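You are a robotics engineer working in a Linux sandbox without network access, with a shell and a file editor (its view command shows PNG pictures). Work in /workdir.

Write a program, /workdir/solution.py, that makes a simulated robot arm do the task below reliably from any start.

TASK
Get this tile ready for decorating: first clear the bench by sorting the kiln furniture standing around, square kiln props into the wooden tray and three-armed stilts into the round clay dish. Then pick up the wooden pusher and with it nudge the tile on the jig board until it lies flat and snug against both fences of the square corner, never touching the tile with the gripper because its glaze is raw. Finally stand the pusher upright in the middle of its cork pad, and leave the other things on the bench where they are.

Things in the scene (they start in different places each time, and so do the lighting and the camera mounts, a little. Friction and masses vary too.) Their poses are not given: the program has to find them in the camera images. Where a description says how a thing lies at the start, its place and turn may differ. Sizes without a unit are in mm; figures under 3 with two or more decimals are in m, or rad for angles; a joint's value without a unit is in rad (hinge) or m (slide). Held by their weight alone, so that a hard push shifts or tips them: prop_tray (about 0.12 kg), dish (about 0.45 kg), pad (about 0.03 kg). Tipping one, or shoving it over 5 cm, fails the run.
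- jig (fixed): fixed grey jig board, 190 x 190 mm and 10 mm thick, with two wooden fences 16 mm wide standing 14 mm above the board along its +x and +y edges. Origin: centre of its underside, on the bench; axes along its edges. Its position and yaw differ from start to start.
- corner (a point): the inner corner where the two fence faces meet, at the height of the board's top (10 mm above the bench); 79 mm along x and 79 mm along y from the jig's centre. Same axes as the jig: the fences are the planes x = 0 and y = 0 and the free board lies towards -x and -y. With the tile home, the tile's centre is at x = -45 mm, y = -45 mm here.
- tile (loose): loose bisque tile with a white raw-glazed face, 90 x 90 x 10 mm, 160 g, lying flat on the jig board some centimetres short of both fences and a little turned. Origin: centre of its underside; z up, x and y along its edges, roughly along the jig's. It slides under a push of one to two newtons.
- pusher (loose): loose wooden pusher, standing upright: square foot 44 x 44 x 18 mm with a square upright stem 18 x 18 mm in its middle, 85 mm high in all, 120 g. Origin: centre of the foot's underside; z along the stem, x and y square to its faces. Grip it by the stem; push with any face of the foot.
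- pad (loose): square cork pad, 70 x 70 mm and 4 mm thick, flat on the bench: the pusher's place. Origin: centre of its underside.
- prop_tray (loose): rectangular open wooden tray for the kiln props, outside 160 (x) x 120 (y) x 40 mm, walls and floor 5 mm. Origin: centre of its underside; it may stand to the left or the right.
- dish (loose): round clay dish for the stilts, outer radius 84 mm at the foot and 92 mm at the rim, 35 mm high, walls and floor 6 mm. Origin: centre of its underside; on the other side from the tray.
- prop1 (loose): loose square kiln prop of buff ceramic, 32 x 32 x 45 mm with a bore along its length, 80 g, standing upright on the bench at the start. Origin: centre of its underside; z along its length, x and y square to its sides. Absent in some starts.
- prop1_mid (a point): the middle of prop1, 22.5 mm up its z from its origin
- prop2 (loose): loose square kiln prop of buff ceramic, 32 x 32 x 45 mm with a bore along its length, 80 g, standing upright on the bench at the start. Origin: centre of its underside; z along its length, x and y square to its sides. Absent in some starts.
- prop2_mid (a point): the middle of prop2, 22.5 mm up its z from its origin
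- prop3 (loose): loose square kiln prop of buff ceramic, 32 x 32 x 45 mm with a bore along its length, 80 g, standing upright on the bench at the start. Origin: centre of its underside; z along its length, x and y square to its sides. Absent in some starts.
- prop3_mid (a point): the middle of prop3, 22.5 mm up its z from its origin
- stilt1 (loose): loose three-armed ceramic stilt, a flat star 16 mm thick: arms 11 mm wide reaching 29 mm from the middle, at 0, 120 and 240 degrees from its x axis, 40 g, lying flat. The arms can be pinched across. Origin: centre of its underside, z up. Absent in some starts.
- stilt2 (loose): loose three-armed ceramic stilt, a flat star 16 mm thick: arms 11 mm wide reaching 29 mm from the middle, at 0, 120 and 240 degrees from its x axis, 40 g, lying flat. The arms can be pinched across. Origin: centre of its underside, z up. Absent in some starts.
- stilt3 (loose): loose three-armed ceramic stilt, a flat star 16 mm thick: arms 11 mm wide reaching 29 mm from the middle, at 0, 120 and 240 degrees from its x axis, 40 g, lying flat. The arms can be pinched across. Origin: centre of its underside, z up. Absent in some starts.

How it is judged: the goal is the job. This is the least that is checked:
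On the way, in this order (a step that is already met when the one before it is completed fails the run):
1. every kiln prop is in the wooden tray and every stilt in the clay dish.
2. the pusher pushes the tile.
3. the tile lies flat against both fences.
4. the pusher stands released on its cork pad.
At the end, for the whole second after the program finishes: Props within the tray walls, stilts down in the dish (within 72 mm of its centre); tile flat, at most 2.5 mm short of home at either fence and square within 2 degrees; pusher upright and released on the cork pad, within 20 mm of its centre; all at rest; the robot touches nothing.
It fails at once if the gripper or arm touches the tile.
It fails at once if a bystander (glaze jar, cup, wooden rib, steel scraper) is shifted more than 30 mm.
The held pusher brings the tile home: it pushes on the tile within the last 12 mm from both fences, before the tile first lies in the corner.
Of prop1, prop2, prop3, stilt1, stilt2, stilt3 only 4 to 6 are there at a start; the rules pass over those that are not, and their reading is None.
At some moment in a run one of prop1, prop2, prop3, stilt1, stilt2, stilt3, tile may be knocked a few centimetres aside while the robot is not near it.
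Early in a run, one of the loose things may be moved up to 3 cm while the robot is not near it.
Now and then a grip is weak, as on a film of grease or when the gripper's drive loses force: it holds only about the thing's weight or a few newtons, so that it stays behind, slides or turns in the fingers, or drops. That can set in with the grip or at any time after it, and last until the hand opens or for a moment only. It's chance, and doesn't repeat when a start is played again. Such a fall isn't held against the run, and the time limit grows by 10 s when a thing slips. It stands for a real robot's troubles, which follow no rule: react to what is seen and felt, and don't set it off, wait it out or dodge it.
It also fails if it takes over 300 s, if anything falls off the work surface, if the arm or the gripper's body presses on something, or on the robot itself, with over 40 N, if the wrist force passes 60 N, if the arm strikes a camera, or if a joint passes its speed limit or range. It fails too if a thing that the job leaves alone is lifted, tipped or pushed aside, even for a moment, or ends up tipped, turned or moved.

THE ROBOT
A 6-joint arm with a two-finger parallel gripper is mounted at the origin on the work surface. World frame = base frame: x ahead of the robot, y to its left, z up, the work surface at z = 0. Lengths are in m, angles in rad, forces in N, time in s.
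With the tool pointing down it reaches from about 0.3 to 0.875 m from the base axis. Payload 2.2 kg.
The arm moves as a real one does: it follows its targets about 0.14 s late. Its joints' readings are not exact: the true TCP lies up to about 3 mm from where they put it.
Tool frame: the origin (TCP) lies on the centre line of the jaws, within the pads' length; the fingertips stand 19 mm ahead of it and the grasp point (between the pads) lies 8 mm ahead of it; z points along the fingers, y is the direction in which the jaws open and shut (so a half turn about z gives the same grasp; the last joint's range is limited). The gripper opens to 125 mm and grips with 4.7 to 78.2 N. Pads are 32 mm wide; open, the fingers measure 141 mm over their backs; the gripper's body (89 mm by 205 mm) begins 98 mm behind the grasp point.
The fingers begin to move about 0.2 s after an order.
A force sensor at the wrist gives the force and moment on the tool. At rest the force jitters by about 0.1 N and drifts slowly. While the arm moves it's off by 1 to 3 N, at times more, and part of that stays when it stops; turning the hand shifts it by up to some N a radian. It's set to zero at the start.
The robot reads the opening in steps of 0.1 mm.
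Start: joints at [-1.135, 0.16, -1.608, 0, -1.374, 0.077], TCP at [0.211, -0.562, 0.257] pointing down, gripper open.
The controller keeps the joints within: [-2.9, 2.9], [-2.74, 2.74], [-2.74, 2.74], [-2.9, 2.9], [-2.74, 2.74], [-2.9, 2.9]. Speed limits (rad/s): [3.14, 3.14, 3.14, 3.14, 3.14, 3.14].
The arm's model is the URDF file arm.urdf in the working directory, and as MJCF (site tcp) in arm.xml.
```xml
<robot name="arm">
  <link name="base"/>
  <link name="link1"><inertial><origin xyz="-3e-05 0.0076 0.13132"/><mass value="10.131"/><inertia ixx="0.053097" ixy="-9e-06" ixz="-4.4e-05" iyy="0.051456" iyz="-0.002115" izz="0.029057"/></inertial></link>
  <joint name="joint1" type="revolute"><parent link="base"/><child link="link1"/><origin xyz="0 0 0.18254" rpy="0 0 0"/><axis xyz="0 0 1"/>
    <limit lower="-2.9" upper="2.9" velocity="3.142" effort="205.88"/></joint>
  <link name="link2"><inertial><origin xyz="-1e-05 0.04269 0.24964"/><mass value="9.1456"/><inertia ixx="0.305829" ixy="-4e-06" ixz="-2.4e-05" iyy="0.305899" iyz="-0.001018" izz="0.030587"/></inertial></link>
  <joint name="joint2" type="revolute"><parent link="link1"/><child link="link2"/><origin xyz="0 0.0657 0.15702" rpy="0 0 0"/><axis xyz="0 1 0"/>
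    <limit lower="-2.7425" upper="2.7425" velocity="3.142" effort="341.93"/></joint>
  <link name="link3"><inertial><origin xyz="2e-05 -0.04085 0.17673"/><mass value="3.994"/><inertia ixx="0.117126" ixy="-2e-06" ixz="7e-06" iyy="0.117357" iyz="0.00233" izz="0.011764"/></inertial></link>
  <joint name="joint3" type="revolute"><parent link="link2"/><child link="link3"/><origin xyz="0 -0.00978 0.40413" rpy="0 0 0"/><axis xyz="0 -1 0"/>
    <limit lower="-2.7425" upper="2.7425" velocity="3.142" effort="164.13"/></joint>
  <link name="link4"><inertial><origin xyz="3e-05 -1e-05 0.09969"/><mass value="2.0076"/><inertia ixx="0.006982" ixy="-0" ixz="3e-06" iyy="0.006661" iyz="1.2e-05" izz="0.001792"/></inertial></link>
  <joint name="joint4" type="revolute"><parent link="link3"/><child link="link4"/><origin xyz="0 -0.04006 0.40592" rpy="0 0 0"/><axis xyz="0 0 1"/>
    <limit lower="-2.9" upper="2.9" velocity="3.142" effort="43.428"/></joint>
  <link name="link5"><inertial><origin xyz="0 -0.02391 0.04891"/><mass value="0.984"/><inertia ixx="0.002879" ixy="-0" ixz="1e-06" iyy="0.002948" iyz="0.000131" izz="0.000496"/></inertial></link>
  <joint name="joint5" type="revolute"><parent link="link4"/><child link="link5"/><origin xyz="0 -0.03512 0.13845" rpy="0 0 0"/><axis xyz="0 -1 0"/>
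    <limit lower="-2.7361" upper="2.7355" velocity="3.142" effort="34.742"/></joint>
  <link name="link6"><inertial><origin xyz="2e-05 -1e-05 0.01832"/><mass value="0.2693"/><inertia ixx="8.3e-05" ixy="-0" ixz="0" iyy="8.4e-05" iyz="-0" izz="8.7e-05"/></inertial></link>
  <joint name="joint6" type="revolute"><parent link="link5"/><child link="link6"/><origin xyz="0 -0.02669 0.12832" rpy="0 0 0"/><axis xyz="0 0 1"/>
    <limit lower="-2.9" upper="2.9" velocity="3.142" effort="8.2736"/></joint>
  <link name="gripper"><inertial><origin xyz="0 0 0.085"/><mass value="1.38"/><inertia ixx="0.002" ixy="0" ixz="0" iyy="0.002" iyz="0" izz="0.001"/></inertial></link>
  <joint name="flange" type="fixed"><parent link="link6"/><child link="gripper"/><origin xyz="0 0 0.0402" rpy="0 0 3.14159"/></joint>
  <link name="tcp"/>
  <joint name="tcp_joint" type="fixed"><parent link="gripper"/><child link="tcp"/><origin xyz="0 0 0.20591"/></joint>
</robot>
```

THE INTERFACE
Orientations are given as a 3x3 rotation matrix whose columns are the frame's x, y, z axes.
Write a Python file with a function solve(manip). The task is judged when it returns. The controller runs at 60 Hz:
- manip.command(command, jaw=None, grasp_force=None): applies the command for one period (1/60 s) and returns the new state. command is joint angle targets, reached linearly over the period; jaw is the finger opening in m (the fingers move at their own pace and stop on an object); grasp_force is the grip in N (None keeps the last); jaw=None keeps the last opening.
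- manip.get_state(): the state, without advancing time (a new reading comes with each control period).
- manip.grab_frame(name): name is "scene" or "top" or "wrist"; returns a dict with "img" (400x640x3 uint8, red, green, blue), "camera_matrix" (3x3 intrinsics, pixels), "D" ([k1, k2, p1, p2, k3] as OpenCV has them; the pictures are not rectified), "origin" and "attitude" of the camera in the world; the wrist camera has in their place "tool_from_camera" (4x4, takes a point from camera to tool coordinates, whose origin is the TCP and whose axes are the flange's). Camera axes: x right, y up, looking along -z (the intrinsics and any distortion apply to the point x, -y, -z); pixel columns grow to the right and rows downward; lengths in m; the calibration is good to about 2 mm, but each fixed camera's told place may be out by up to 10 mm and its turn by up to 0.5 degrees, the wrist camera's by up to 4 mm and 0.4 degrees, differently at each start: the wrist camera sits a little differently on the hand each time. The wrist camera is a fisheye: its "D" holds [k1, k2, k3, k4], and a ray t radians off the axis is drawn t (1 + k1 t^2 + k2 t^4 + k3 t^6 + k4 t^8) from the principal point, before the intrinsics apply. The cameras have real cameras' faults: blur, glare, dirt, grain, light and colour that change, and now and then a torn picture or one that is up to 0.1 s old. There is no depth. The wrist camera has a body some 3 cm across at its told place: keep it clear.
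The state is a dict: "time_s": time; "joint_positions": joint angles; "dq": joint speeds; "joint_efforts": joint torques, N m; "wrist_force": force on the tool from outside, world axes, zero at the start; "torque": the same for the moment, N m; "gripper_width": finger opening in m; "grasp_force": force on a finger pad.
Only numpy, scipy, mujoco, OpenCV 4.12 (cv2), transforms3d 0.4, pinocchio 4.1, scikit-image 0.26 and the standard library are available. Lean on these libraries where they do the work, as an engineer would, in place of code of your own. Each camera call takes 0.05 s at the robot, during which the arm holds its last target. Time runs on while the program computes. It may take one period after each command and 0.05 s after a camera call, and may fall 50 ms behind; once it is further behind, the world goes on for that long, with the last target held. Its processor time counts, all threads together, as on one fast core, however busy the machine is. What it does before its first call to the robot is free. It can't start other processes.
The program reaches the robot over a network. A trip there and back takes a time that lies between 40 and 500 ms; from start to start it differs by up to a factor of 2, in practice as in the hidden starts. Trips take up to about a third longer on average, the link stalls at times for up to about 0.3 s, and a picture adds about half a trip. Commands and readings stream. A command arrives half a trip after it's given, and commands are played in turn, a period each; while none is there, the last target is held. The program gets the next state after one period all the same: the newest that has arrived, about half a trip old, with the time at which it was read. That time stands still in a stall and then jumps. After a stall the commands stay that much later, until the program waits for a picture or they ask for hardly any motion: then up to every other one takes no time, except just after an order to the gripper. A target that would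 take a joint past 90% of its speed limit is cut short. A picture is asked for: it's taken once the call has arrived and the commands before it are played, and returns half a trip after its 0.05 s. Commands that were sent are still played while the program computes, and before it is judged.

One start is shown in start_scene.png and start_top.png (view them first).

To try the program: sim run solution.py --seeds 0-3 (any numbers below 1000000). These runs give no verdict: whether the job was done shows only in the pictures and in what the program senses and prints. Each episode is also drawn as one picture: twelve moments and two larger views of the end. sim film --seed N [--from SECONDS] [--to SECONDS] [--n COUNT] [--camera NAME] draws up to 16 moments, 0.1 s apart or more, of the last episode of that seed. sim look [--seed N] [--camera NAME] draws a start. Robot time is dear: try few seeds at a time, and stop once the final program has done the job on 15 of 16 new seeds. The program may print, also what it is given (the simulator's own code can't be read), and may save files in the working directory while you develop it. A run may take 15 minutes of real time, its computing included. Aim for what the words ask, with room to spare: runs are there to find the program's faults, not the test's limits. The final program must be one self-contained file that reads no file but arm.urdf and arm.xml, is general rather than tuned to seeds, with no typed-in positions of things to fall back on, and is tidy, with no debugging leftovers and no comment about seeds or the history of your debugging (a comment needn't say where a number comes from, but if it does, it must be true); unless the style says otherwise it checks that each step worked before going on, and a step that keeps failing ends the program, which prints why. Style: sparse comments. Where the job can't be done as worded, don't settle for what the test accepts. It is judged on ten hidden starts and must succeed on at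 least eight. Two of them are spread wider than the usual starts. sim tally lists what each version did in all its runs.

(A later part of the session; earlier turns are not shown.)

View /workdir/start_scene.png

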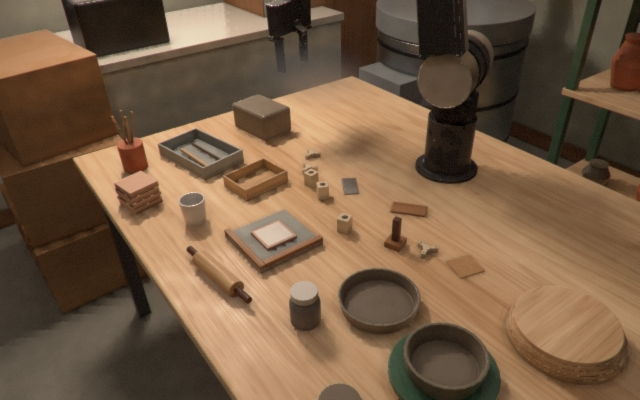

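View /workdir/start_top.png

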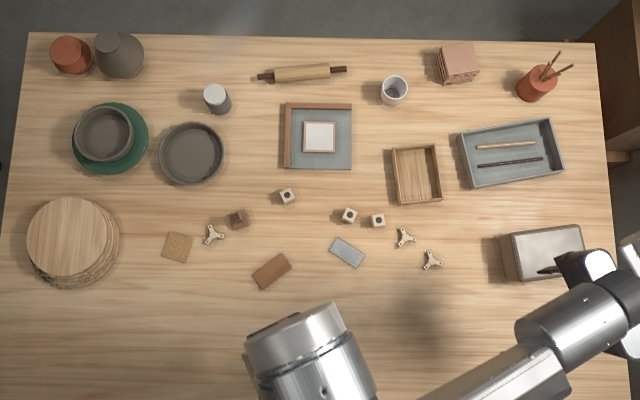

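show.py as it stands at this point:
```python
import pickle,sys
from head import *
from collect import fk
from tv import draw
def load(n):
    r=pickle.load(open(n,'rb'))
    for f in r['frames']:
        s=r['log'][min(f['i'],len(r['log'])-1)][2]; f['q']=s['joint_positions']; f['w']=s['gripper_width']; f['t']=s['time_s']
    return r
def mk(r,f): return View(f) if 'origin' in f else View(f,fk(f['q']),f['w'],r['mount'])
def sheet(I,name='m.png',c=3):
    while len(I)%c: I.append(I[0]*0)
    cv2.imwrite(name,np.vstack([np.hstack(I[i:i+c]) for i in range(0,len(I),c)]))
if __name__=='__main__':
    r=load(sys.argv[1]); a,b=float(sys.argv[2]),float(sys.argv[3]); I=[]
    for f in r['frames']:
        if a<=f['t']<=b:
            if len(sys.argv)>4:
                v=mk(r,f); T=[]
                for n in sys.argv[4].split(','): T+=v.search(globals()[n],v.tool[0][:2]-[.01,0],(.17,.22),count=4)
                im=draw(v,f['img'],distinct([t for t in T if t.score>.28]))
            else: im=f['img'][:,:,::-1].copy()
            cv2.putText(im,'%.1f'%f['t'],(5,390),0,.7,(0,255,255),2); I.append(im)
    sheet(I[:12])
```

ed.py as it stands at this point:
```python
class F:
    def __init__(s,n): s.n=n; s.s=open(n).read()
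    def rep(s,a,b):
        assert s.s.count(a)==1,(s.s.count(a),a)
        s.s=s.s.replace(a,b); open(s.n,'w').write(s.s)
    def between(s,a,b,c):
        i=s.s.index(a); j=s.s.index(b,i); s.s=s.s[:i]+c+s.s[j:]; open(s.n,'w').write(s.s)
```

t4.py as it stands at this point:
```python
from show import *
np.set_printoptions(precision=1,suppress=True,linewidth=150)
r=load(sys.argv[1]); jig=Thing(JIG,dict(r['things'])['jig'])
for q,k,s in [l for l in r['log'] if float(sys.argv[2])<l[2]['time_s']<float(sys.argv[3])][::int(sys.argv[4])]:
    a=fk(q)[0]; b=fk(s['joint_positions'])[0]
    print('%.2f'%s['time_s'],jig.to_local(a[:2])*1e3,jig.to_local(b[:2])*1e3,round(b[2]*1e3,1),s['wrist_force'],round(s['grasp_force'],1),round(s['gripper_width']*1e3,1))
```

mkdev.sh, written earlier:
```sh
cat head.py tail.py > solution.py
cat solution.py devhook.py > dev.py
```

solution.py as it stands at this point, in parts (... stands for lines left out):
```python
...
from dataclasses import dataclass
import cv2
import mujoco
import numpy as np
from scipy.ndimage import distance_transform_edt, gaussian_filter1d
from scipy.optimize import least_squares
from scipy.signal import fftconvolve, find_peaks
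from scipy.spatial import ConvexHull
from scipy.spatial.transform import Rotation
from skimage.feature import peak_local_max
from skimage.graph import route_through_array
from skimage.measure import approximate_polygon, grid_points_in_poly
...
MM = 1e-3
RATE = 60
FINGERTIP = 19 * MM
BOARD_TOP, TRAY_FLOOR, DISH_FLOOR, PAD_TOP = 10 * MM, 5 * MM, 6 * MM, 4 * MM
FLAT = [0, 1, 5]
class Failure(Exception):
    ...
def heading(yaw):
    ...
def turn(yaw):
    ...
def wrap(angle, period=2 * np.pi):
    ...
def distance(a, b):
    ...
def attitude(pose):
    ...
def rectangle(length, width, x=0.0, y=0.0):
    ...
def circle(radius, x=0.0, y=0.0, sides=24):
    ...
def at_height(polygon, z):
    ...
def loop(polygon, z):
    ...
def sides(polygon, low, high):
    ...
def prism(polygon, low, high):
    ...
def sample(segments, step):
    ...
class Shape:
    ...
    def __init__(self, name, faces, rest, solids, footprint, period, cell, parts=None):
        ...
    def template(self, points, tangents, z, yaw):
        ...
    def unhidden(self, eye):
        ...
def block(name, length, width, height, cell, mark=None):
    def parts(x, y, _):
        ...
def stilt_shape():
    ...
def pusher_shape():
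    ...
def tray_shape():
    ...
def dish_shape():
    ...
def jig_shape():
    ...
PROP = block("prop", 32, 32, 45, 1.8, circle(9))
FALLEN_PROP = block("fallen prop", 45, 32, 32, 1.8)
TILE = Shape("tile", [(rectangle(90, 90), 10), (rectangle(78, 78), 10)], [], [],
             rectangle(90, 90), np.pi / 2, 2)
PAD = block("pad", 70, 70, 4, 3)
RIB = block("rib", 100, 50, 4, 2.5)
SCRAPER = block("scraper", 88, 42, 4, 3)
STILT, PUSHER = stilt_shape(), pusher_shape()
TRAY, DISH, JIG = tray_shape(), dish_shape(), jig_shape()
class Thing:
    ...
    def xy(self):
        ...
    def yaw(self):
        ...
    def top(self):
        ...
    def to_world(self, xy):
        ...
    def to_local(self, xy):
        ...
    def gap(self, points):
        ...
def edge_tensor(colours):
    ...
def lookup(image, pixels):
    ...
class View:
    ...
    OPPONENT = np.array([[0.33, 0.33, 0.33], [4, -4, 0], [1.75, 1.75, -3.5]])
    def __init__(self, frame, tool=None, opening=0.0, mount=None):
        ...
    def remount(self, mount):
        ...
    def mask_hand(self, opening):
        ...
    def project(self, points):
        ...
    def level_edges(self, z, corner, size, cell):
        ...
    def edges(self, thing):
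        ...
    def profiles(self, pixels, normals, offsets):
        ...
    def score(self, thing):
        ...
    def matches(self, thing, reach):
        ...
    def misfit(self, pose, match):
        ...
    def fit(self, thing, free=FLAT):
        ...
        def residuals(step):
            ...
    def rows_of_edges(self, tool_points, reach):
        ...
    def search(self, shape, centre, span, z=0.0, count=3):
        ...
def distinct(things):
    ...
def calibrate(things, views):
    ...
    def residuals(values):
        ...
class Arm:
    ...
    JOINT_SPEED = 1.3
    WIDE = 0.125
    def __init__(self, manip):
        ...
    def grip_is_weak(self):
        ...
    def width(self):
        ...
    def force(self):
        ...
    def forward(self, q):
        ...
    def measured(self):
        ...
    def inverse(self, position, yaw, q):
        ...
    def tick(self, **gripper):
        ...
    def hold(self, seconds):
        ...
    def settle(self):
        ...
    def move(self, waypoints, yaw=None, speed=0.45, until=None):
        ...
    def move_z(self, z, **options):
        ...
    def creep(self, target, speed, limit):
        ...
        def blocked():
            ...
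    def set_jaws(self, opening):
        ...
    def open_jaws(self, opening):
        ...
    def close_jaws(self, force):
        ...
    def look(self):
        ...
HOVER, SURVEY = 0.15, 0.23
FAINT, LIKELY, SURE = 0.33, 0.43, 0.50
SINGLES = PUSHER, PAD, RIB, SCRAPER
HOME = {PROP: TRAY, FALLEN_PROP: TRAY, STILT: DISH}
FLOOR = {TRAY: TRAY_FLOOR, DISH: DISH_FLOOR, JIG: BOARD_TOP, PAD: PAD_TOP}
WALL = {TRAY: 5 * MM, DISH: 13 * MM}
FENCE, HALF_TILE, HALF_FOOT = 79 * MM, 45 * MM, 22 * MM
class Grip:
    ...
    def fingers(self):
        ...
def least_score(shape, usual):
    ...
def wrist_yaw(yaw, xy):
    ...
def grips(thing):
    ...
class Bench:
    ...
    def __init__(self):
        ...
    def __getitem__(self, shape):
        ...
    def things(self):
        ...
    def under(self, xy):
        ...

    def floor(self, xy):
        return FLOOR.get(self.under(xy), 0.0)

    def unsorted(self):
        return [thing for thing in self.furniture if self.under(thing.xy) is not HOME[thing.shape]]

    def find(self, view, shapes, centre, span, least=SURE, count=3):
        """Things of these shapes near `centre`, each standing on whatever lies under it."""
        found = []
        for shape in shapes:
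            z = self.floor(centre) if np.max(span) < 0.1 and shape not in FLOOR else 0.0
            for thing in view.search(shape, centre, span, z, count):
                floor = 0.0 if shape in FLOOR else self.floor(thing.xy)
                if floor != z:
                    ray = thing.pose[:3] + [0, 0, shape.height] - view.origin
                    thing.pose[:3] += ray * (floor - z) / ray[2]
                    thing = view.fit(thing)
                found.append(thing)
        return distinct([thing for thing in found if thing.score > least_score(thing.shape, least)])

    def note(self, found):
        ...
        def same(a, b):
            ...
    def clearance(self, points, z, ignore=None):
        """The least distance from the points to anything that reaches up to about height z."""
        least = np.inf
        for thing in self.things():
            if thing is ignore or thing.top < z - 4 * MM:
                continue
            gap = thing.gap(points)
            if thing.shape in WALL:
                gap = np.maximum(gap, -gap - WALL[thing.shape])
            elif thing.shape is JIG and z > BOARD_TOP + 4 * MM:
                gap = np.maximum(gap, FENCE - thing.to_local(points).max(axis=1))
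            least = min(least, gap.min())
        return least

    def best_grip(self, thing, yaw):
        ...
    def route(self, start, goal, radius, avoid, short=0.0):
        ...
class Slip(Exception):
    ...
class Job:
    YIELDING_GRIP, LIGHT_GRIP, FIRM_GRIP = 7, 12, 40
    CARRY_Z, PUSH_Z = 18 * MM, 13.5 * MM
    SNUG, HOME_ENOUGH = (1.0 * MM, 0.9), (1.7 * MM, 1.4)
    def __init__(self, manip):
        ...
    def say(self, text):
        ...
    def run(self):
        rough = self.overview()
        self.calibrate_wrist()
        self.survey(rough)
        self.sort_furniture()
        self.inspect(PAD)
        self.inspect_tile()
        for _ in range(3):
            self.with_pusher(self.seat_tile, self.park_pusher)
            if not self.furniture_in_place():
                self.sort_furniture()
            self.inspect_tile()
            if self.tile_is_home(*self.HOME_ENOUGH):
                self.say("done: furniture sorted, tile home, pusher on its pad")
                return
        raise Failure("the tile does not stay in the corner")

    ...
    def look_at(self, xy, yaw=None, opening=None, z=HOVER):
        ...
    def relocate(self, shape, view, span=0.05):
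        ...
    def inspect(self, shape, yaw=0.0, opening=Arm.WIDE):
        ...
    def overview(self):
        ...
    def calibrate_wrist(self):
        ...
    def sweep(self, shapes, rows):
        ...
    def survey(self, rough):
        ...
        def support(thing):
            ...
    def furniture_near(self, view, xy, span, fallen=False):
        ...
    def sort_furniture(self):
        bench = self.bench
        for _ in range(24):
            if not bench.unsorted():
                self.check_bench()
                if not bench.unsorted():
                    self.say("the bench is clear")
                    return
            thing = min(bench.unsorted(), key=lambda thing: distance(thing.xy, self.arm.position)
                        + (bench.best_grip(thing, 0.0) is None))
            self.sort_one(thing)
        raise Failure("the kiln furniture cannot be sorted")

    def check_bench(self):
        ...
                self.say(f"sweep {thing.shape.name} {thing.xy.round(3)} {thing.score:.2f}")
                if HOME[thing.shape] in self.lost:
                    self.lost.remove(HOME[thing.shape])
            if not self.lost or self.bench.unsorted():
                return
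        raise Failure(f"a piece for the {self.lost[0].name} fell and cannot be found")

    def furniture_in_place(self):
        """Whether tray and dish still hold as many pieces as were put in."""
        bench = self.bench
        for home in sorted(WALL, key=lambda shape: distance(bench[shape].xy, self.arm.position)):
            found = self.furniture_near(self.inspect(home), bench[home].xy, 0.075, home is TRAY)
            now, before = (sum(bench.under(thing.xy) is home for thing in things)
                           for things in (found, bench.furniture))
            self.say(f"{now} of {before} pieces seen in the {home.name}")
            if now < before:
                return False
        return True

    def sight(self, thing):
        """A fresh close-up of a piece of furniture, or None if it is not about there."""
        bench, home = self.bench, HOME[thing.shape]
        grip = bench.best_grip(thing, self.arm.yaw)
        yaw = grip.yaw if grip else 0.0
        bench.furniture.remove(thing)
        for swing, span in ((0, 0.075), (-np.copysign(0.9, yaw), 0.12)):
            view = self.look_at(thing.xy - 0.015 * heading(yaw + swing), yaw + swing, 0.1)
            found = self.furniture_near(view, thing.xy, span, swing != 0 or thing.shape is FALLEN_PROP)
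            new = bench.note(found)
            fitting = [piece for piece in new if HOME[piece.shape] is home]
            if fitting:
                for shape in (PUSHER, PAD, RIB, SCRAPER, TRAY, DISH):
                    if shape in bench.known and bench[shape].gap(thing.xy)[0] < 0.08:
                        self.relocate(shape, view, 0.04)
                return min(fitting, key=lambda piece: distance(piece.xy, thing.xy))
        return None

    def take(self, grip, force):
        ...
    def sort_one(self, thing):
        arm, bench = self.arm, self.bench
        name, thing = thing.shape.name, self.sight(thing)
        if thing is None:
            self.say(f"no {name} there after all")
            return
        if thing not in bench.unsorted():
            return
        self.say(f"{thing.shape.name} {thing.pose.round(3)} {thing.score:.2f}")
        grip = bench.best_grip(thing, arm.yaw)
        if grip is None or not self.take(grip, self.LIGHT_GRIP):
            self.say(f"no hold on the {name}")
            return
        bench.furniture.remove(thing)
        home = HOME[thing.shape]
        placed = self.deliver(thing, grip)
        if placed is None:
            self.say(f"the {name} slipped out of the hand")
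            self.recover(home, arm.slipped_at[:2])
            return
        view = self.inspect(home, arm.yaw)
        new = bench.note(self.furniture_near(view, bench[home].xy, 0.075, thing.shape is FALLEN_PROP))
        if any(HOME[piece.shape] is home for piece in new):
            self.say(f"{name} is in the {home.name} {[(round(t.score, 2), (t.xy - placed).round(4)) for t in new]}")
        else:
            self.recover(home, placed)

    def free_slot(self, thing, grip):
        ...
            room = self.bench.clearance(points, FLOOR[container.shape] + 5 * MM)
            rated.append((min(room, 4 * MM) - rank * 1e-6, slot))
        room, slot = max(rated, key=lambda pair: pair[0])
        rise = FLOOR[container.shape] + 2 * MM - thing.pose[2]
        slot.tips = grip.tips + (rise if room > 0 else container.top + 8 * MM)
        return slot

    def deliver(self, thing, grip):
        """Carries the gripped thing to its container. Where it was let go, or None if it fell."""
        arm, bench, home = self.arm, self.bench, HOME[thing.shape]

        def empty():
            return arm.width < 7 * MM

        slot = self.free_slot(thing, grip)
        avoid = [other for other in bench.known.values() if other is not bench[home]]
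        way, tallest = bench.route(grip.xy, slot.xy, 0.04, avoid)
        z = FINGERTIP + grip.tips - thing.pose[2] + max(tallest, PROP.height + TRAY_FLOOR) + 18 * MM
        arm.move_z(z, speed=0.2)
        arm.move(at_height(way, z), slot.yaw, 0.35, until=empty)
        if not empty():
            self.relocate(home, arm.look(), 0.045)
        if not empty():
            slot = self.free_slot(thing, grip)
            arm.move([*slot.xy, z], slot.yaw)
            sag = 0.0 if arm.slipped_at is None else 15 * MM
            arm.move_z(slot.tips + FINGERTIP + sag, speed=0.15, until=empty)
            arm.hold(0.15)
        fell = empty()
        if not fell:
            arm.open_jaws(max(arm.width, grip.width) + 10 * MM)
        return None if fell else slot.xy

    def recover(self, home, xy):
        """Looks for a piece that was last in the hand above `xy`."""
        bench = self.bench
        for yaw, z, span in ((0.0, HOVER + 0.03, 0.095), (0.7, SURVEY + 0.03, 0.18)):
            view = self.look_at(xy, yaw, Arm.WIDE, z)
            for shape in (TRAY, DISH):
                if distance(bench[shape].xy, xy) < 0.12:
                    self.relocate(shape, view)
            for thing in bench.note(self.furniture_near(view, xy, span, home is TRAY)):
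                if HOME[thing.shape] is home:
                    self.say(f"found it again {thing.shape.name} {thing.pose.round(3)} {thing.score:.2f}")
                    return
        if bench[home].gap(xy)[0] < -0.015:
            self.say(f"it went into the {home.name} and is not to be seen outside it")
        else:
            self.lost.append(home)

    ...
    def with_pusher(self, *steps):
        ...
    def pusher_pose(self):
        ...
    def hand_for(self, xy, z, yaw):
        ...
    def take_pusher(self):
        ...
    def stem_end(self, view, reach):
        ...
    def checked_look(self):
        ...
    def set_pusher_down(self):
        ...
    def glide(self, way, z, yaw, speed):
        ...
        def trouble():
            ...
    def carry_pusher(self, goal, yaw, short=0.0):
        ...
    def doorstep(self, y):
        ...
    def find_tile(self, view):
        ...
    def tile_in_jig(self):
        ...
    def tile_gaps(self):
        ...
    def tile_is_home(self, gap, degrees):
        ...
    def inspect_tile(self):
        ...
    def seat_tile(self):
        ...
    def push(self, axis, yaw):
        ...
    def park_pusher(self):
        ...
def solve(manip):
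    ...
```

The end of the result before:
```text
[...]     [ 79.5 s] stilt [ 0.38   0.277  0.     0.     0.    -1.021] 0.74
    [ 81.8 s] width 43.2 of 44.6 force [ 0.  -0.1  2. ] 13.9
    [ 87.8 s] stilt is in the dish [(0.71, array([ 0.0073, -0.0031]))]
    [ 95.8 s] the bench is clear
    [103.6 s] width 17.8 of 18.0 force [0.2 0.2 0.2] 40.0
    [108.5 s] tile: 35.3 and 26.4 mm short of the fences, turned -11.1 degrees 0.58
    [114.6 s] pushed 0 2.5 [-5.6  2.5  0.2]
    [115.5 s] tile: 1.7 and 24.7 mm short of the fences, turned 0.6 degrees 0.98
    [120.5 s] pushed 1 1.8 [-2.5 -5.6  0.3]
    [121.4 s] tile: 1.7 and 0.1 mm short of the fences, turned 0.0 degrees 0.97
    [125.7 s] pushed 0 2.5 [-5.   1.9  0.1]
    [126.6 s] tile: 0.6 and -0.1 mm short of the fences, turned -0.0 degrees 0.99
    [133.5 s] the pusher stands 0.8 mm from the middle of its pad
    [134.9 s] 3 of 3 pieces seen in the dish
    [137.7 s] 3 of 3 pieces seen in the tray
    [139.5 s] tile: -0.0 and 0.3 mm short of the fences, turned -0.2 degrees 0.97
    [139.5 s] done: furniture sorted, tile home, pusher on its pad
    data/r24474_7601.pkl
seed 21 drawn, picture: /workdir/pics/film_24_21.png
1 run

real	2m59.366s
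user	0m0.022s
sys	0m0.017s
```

```bash
cd /workdir; cat > t10.py <<'E'
from show import *
r=load(sys.argv[1]); I=[]; d=dict(r['things'])[sys.argv[2]]
for f in r['frames']:
    if f['name']!='wrist' or f['t']<22: continue
    v=mk(r,f)
    if distance(v.tool[0],d)<.08:
        T=distinct([t for S in ((STILT,) if sys.argv[2]=='dish' else (PROP,FALLEN_PROP)) for t in v.search(S,d[:2],.075,.006,5) if t.score>.3]); im=draw(v,f['img'],T); cv2.putText(im,'%.1f'%f['t'],(5,390),0,.7,(0,255,255),2); I.append(im)
sheet(I[:12])
E
python t10.py data/r23476_7631.pkl dish; python - <<'E'
import pickle,numpy as np
r=pickle.load(open('/workdir/data/r25079_6641.pkl','rb'))
print([(round(s['time_s'],1),s['wrist_force'].round(1)) for _,_,s in r['log'] if np.linalg.norm(s['wrist_force'])>8][::5])
E
```

View /workdir/m.png

```text
[(68.3, array([-2.8,  1.9,  7.7])), (68.5, array([-1.2,  0.5, 11.2])), (68.5, array([-1.6,  1. , 12. ])), (68.6, array([-1.9,  1.1, 12.2])), (68.7, array([-1.3,  0.8, 11.9])), (97.3, array([-7.8,  1.8,  0.1]))]
```

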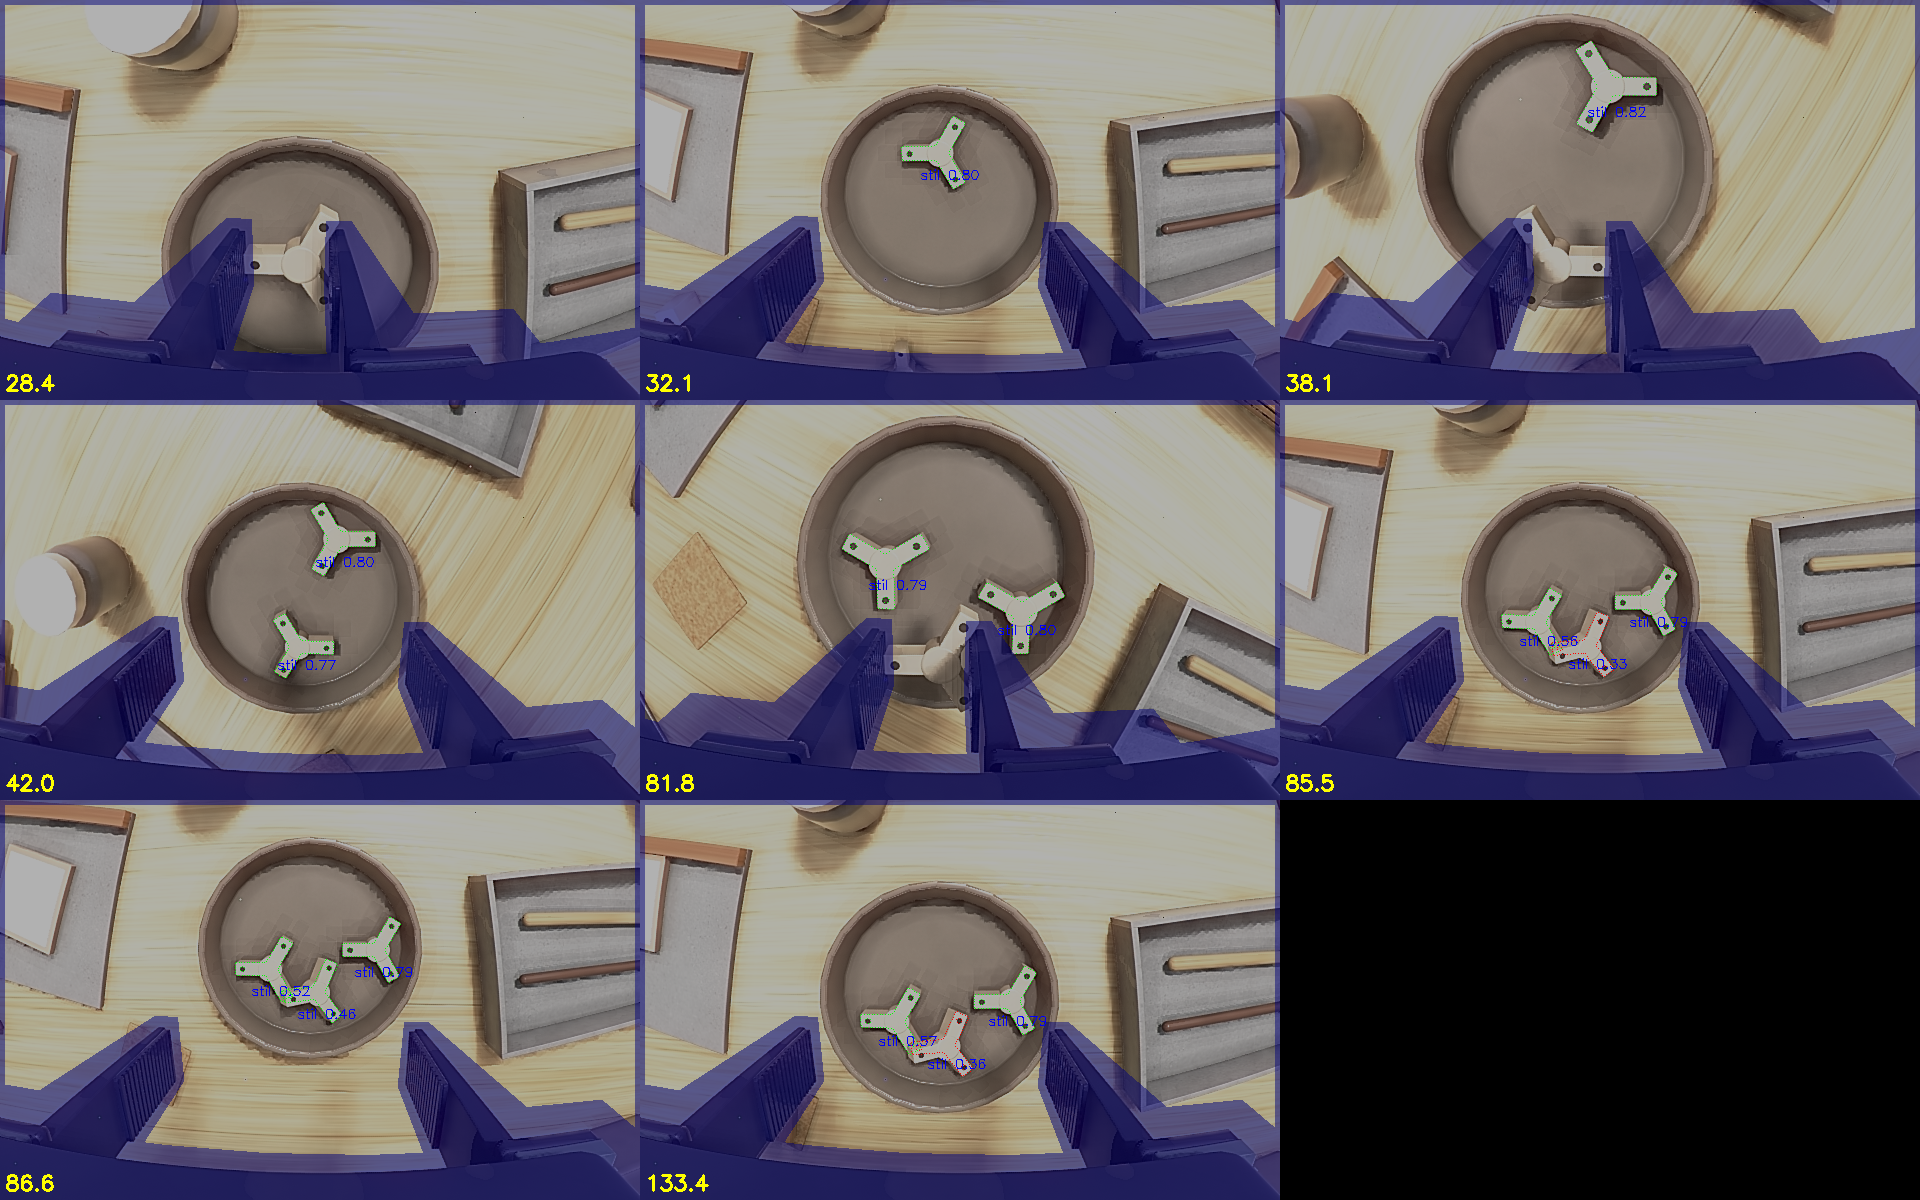

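```bash
cd /workdir; python - <<'E'
from ed import F
h=F('head.py'); t=F('tail.py')
t.rep('''    def find(self, view''','''    def contents(self, container):
        return [thing for thing in self.furniture if self.under(thing.xy) is container]

    def find(self, view''')
t.between('''    def furniture_in_place''','''    def sight(self''','''    def restock(self, container, view, expected):
        """Updates what lies in the tray or dish. False if fewer pieces than expected are there."""
        bench = self.bench
        found = self.furniture_near(view, bench[container].xy, 0.075, container is TRAY)
        bench.note(found)
        unseen = sorted((thing for thing in bench.contents(container) if thing not in found),
                        key=view.score)
        for thing in unseen[:max(0, len(bench.contents(container)) - expected)]:
            bench.furniture.remove(thing)
        return sum(bench.under(thing.xy) is container for thing in found) >= expected

    def check_containers(self):
        """Counts the pieces in tray and dish, and looks round for any that has got out."""
        bench = self.bench
        for home in sorted(WALL, key=lambda shape: distance(bench[shape].xy, self.arm.position)):
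            if not self.restock(home, self.inspect(home), len(bench.contents(home))):
                self.recover(home, bench[home].xy)

''')
t.rep('''            if not bench.unsorted():
                self.check_bench()
                if not bench.unsorted():
                    self.say("the bench is clear")
                    return
''','''            for check in (self.check_containers, self.check_bench):
                if not bench.unsorted():
                    check()
            if not bench.unsorted():
                self.say(f"the bench is clear: {len(bench.contents(TRAY))} in the tray, "
                         f"{len(bench.contents(DISH))} in the dish")
                return
''')
t.rep('''            if not self.furniture_in_place():
''','''            self.check_containers()
            if self.bench.unsorted():
''')
t.between('''        view = self.inspect(home, arm.yaw)''','''    def deliver''','''        expected = len(bench.contents(home)) + 1
        if self.restock(home, self.inspect(home, arm.yaw), expected):
            self.say(f"the {name} is in the {home.name}")
        elif len(bench.contents(home)) < expected:
            self.recover(home, placed)

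    def free_slot(self, thing, grip):
        """Where the hand should be, and how turned, to set the held thing down in its container."""
        bench, home = self.bench, HOME[thing.shape]
        container = bench[home]
        if home is TRAY:
            slots = [(container.to_world((x * MM, y * MM)), container.yaw + swing)
                     for swing in (0, np.pi / 2) for y in (0, 20, -20, 32, -32)
                     for x in (46, -46, 0, 23, -23)]
        else:
            slots = [(container.xy + radius * MM * heading(angle), angle)
                     for radius in (38, 44, 20) for offset in (0, 60, 30, 90)
                     for angle in np.radians([offset, offset + 120, offset + 240])]
        outline = (thing.to_world(thing.shape.points[::3, :2]) - grip.xy) @ turn(grip.yaw)
        middle = (thing.xy - grip.xy) @ turn(grip.yaw)
        best, most = None, -np.inf
        for xy, yaw in slots:
            yaw = wrist_yaw(yaw, xy)
            slot = Grip(xy - turn(yaw) @ middle, yaw, grip.width, 0.0, 5 * MM)
            points = np.vstack([slot.fingers(), outline @ turn(yaw).T + slot.xy])
            room = bench.clearance(points, FLOOR[home] + 5 * MM)
            if room > most:
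                best, most = slot, room
            if most > 4 * MM:
                break
        rest = FLOOR[home] if most > 0 else max(t.top for t in bench.contents(home) + [container])
        best.tips = grip.tips - thing.pose[2] + rest + 3 * MM
        return best

''')
t.rep('''            self.relocate(home, arm.look(), 0.045)
''','''            view = arm.look()
            self.relocate(home, view, 0.045)
            if bench.contents(home):
                self.restock(home, view, len(bench.contents(home)))
''')
t.rep('''            self.say(f"it went into the {home.name} and is not to be seen outside it")''','''            self.say(f"a piece is hard to make out in the {home.name}, but lies nowhere near it")''')
t.rep('''            if thing is ignore or thing.top < z - 4 * MM:
''','''            far = distance(thing.xy, points[0]) > thing.shape.radius + 0.12
            if thing is ignore or far or thing.top < z - 4 * MM:
''')
E
python - <<'E'
import pickle,glob,numpy as np
n=0
for g in sorted(glob.glob('/workdir/data/r*')):
    L=pickle.load(open(g,'rb'))['log']; F=None; t0=None; rep=False
    for q,k,s in L:
        if k.get('jaw')==0 and 'grasp_force' in k: F=k['grasp_force']; t0=None; rep=False; n+=1
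        elif k: F=None
        if F and t0 is None and s['grasp_force']>1: t0=s['time_s']
        if F and t0 and not rep and s['time_s']>t0+.12 and s['grasp_force']<.75*F: print(g[-16:],F,'t0 %.1f after %.2f f %.1f w %.1f'%(t0,s['time_s']-t0,s['grasp_force'],s['gripper_width']*1e3)); rep=True
print(n)
E
```

```text
/r20814_7046.pkl 12 t0 25.8 after 0.21 f 5.4 w 43.5
/r22390_6058.pkl 12 t0 46.3 after 0.20 f 4.2 w 43.5
/r22390_6058.pkl 12 t0 47.6 after 0.77 f 7.3 w 43.3
/r22390_6058.pkl 12 t0 68.0 after 0.20 f 6.8 w 32.0
/data/r22483.pkl 40 t0 26.0 after 0.21 f 22.5 w 17.9
/data/r22483.pkl 40 t0 33.0 after 0.18 f 28.7 w 17.8
/r22483_7743.pkl 12 t0 48.8 after 0.19 f 7.8 w 32.0
/r22483_7743.pkl 40 t0 103.0 after 0.19 f 22.5 w 17.9
/r24336_7584.pkl 12 t0 48.5 after 0.15 f 9.0 w 32.0
/r25079_6641.pkl 12 t0 25.2 after 0.18 f 9.0 w 32.0
/r25079_6641.pkl 12 t0 62.3 after 2.27 f 7.3 w 43.3
99
```

```bash
cd /workdir; cat > hookp.py <<'E'
def HOOK(job,spy):
    rng=np.random.default_rng(int(os.urandom(2).hex(),16)); st=dict(n=0,t=None,c=0)
    g0=job.glide; c0=spy.command; 
    def glide(way,z,yaw,speed):
        d=distance(way[-1],job.arm.position); st['c']=0; st['t']=None
        if d>.04 and st['n']<5 and rng.random()<.5: st['t']=int(rng.uniform(.1,.9)*60*1.5*d/speed)+5; st['n']+=1
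        try: return g0(way,z,yaw,speed)
        finally: st['t']=None
    def command(q,**k):
        st['c']+=1
        if st['t'] and st['c']==st['t']: k=dict(jaw=.0186); print('LOOSE',(job.bench[JIG].to_local(job.arm.position[:2])*1e3).round())
        return c0(q,**k)
    job.glide=glide; spy.command=command
    s0=job.sort_furniture
E
sh mkdev.sh; cat dev.py hookp.py > devp.py; time sim run devp.py --seeds 10-12 | grep -v -e width -e '\[0\?\.\| \[ 0\.' 
```

```text
seed 10: ran (191.92 s, 6.29 s of it while the program computed)
  peaks (forces smoothed over 0.04 s; joint_speed as a share of its limit): {'wrist_N': 7.33, 'joint_speed': 0.44}
  printed:
    [ 32.1 s] the stilt is in the dish
    [ 44.4 s] the prop is in the tray
    [ 54.3 s] the prop is in the tray
    [ 65.3 s] the stilt is in the dish
    [ 77.2 s] the stilt is in the dish
    [ 81.0 s] no stilt there after all
    [ 91.3 s] the prop is in the tray
    [102.3 s] the bench is clear: 3 in the tray, 3 in the dish
    [110.6 s] the grip feels weak
    LOOSE [-151.  -92.]
    [115.4 s] the pusher slipped or met something; taking it anew
    LOOSE [-153.  -77.]
    [124.3 s] the pusher slipped or met something; taking it anew
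    [133.3 s] tile: 38.4 and 47.1 mm short of the fences, turned 10.0 degrees 0.64
    [139.9 s] pushed 0 3.9 [-6.2  1.2  0.7]
    [140.9 s] tile: 0.7 and 48.7 mm short of the fences, turned 0.1 degrees 0.98
    LOOSE [-41. -54.]
    [142.5 s] the pusher slipped or met something; taking it anew
    [148.8 s] tile: 0.6 and 48.8 mm short of the fences, turned 0.1 degrees 0.96
    [154.0 s] pushed 1 2.1 [-2.1 -6.6  0.2]
    [154.8 s] tile: 1.9 and 0.4 mm short of the fences, turned -0.0 degrees 0.93
    LOOSE [-42. -32.]
    [156.7 s] the pusher slipped or met something; taking it anew
    [162.8 s] tile: 1.3 and 0.0 mm short of the fences, turned 0.1 degrees 0.96
    [166.3 s] pushed 0 3.1 [-6.   1.2  0.5]
    [167.2 s] tile: 0.7 and -0.1 mm short of the fences, turned 0.1 degrees 0.98
    LOOSE [-147.   31.]
    [169.4 s] the pusher slipped or met something; taking it anew
    [184.3 s] the pusher stands 0.5 mm from the middle of its pad
    [190.3 s] tile: 0.3 and 0.2 mm short of the fences, turned 0.1 degrees 0.95
    [190.3 s] done: furniture sorted, tile home, pusher on its pad
    data/r25020_10440.pkl
seed 11: ran (182.98 s, 5.91 s of it while the program computed)
  peaks (forces smoothed over 0.04 s; joint_speed as a share of its limit): {'wrist_N': 7.69, 'joint_speed': 0.51}
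  printed:
    [ 32.3 s] the stilt is in the dish
    [ 42.7 s] the stilt is in the dish
    [ 55.8 s] the prop is in the tray
    [ 67.9 s] the stilt is in the dish
    [ 78.9 s] the prop is in the tray
    [ 88.8 s] the prop is in the tray
    [100.2 s] the bench is clear: 3 in the tray, 3 in the dish
    [107.2 s] the grip feels weak
    [109.5 s] the grip on the pusher has failed; taking it anew
    LOOSE [-154.   -5.]
    [118.6 s] the grip on the pusher has failed; taking it anew
    [127.1 s] tile: 47.8 and 27.1 mm short of the fences, turned -10.7 degrees 0.72
    LOOSE [-142.    6.]
    [128.0 s] the pusher slipped or met something; taking it anew
    [136.8 s] tile: 47.9 and 27.0 mm short of the fences, turned -10.6 degrees 0.72
    LOOSE [-113.   -1.]
    [138.0 s] the pusher slipped or met something; taking it anew
    [146.5 s] in hand [] [-5.]
    [147.0 s] in hand [] [-5.]
    [147.0 s] the pusher has moved in the fingers; taking it anew
    [157.3 s] tile: 47.7 and 27.0 mm short of the fences, turned -10.6 degrees 0.74
    [164.4 s] pushed 0 4.5 [-6.4  2.5  0.6]
    [165.3 s] tile: 1.7 and 25.6 mm short of the fences, turned 0.4 degrees 0.97
    LOOSE [-22. -66.]
    [167.2 s] the pusher slipped or met something; taking it anew
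    [173.5 s] tile: 1.2 and 26.1 mm short of the fences, turned 0.3 degrees 0.96
    [177.7 s] pushed 0 3.1 [-5.4  2.3  0.7]
    [178.6 s] tile: 1.0 and 25.5 mm short of the fences, turned -0.0 degrees 0.97
    LOOSE [-41. -19.]
    [180.0 s] the pusher slipped or met something; taking it anew
    [181.4 s] stopped: the pusher keeps slipping
    data/r21780_9798.pkl
seed 12: ran (173.15 s, 5.45 s of it while the program computed)
  peaks (forces smoothed over 0.04 s; joint_speed as a share of its limit): {'wrist_N': 6.9, 'joint_speed': 0.41}
  printed:
    [ 32.2 s] the stilt is in the dish
    [ 43.0 s] the prop is in the tray
    [ 53.8 s] the stilt is in the dish
    [ 64.6 s] the prop is in the tray
    [ 75.7 s] the bench is clear: 2 in the tray, 2 in the dish
    LOOSE [-259.   52.]
    [ 87.3 s] the pusher slipped or met something; taking it anew
    [ 97.0 s] tile: 42.0 and 45.0 mm short of the fences, turned -11.0 degrees 0.64
    [104.4 s] pushed 0 5.0 [-1.4  0.  -1.3]
    [105.9 s] the pusher has moved in the fingers; taking it anew
    [112.3 s] tile: 0.6 and 44.2 mm short of the fences, turned 0.6 degrees 0.98
    LOOSE [-41. -69.]
    [113.8 s] the pusher slipped or met something; taking it anew
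    [120.3 s] tile: 0.7 and 44.3 mm short of the fences, turned 0.6 degrees 0.98
    LOOSE [ 32. -48.]
    [123.4 s] the pusher slipped or met something; taking it anew
    [129.9 s] tile: 1.2 and 5.7 mm short of the fences, turned 0.7 degrees 0.97
    [135.2 s] pushed 0 3.7 [-6.4  0.9  0.1]
    [136.1 s] tile: 0.4 and 5.5 mm short of the fences, turned 0.0 degrees 0.99
    LOOSE [-40.  25.]
    [137.2 s] the pusher slipped or met something; taking it anew
    [143.5 s] tile: 0.1 and 5.6 mm short of the fences, turned -0.0 degrees 0.98
    LOOSE [-38. -44.]
    [145.3 s] the pusher slipped or met something; taking it anew
    [151.8 s] tile: 0.3 and 5.7 mm short of the fences, turned -0.1 degrees 0.97
    [155.2 s] pushed 1 2.6 [-1.5 -5.9 -0.8]
    [156.1 s] tile: 0.6 and 0.5 mm short of the fences, turned -0.1 degrees 0.97
    [165.8 s] the pusher stands 0.7 mm from the middle of its pad
    [171.5 s] tile: 0.3 and 0.3 mm short of the fences, turned 0.0 degrees 0.97
    [171.5 s] done: furniture sorted, tile home, pusher on its pad
    data/r22939_9261.pkl
seed 10 drawn, picture: /workdir/pics/film_27_10.png
seed 11 drawn, picture: /workdir/pics/film_27_11.png
seed 12 drawn, picture: /workdir/pics/film_27_12.png
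3 run

real	2m13.714s
user	0m0.028s
sys	0m0.000s
```

```bash
cd /workdir; python show.py data/r21780_9798.pkl 136 158; python t4.py data/r21780_9798.pkl 106 110 14; python t4.py data/r22939_9261.pkl 97 105 25
```

View /workdir/m.png

```text
106.02 [-164.7  -56.9] [-165.7  -57.4] 65.4 [-0.5  0.3 -0.6] 0.0 40.0
106.25 [-164.7  -56.9] [-165.2  -57.2] 49.4 [-0.  -0.4  0.4] 0.0 40.0
106.48 [-164.7  -56.9] [-164.1  -56.7] 49.5 [-0.1  0.   0.4] 0.0 36.9
106.72 [-164.7  -56.9] [-164.2  -56.7] 49.4 [-0.   0.1  1.2] 40.0 17.8
106.95 [-164.7  -56.9] [-164.5  -56.7] 49.2 [0.3 0.1 0.7] 3.8 17.9
107.18 [-164.7  -56.9] [-164.8  -56.8] 49.0 [-0.1  0.2  0.3] 0.0 35.5
107.40 [-164.7  -56.9] [-164.8  -56.8] 48.9 [0.1 0.1 0.4] 0.0 40.0
107.64 [-164.7  -56.9] [-164.8  -56.8] 48.9 [-0.  -0.   0.3] 0.0 24.9
107.88 [-164.7  -56.9] [-164.8  -56.8] 48.9 [-0.  -0.   0.9] 31.1 17.8
108.12 [-164.7  -56.9] [-164.8  -56.8] 48.9 [ 0.1 -0.   0.1] 24.4 17.9
108.54 [-164.7  -56.9] [-164.8  -56.8] 48.9 [ 0.1 -0.   0.1] 24.4 17.9
108.78 [-164.7  -56.9] [-165.2  -56.9] 49.1 [ 0.7 -0.1 -1.5] 24.4 17.9
109.01 [-164.7  -56.9] [-164.9  -56.9] 63.0 [ 1.4  0.6 -0.2] 24.4 17.9
109.24 [-164.7  -56.9] [-165.1  -57. ] 66.6 [-0.6 -0.1 -1.1] 24.4 17.9
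109.70 [-164.7  -56.9] [-164.7  -56.9] 67.0 [ 0.  -0.2 -0.9] 7.0 17.9
109.94 [-164.7  -56.9] [-164.5  -56.9] 66.2 [-0.6 -0.3 -1.2] 7.0 17.9
97.04 [-143.   -11.3] [-143.1  -11.1] 67.1 [-0.5  0.1 -1.3] 40.0 17.8
97.45 [-121.2  -16.1] [-141.6  -11.6] 66.9 [-0.9  0.5 -1. ] 40.0 17.8
97.89 [-89.9 -23. ] [-101.2  -20.8] 63.0 [ 1.  -0.3 -1.2] 40.0 17.8
98.31 [-86.2 -23. ] [-90.1 -23. ] 62.6 [-0.8  0.2 -0.9] 40.0 17.8
98.58 [-67.8 -23. ] [-84.7 -22.9] 62.6 [-0.5 -1.  -1.3] 40.0 17.8
99.13 [-52.2 -23. ] [-69.7 -23. ] 62.6 [-0.  -0.1 -1.4] 40.0 17.8
99.54 [-51.1 -23. ] [-53.5 -23.1] 62.3 [-1.1  0.1 -2.1] 40.0 17.8
99.97 [-48.8 -23. ] [-50.8 -22.9] 62.5 [-1.  -0.3 -1.5] 40.0 17.8
100.37 [-45.5 -23. ] [-47.6 -23. ] 62.5 [-1.   0.  -0.9] 40.0 17.8
100.81 [-42.2 -23. ] [-44.8 -23. ] 62.5 [-1.3  0.2 -1.5] 40.0 17.8
101.22 [-38.8 -23. ] [-41.4 -23. ] 62.5 [-1.2  0.4 -1.3] 40.0 17.8
101.64 [-35.5 -23. ] [-38.1 -23. ] 62.5 [-0.9 -0.1 -1.7] 40.0 17.8
102.06 [-35.1 -23. ] [-35.5 -23. ] 62.5 [-1.  -0.2 -1.4] 40.0 17.8
102.47 [-33.8 -23. ] [-34.6 -23. ] 62.5 [-1.2 -0.3 -1.1] 40.0 17.8
102.88 [-32.6 -23. ] [-33.3 -23. ] 62.5 [-0.8 -0.  -1.1] 40.0 17.8
103.31 [-31.3 -23. ] [-32.3 -23.1] 62.4 [-1.4 -0.1 -1. ] 40.0 17.8
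103.72 [-30.1 -23. ] [-30.9 -23.1] 62.5 [-1.3  0.1 -1. ] 40.0 17.8
104.14 [-28.8 -23. ] [-29.6 -23.1] 62.5 [-1.3  0.3 -0.9] 40.0 17.8
104.56 [-29.1 -23. ] [-28.3 -23.1] 62.5 [-1.7 -0.3 -1.2] 40.0 17.8
104.97 [-43. -23.] [-41.3 -24.1] 62.7 [-1.5  0.2 -1.1] 40.0 17.8
```

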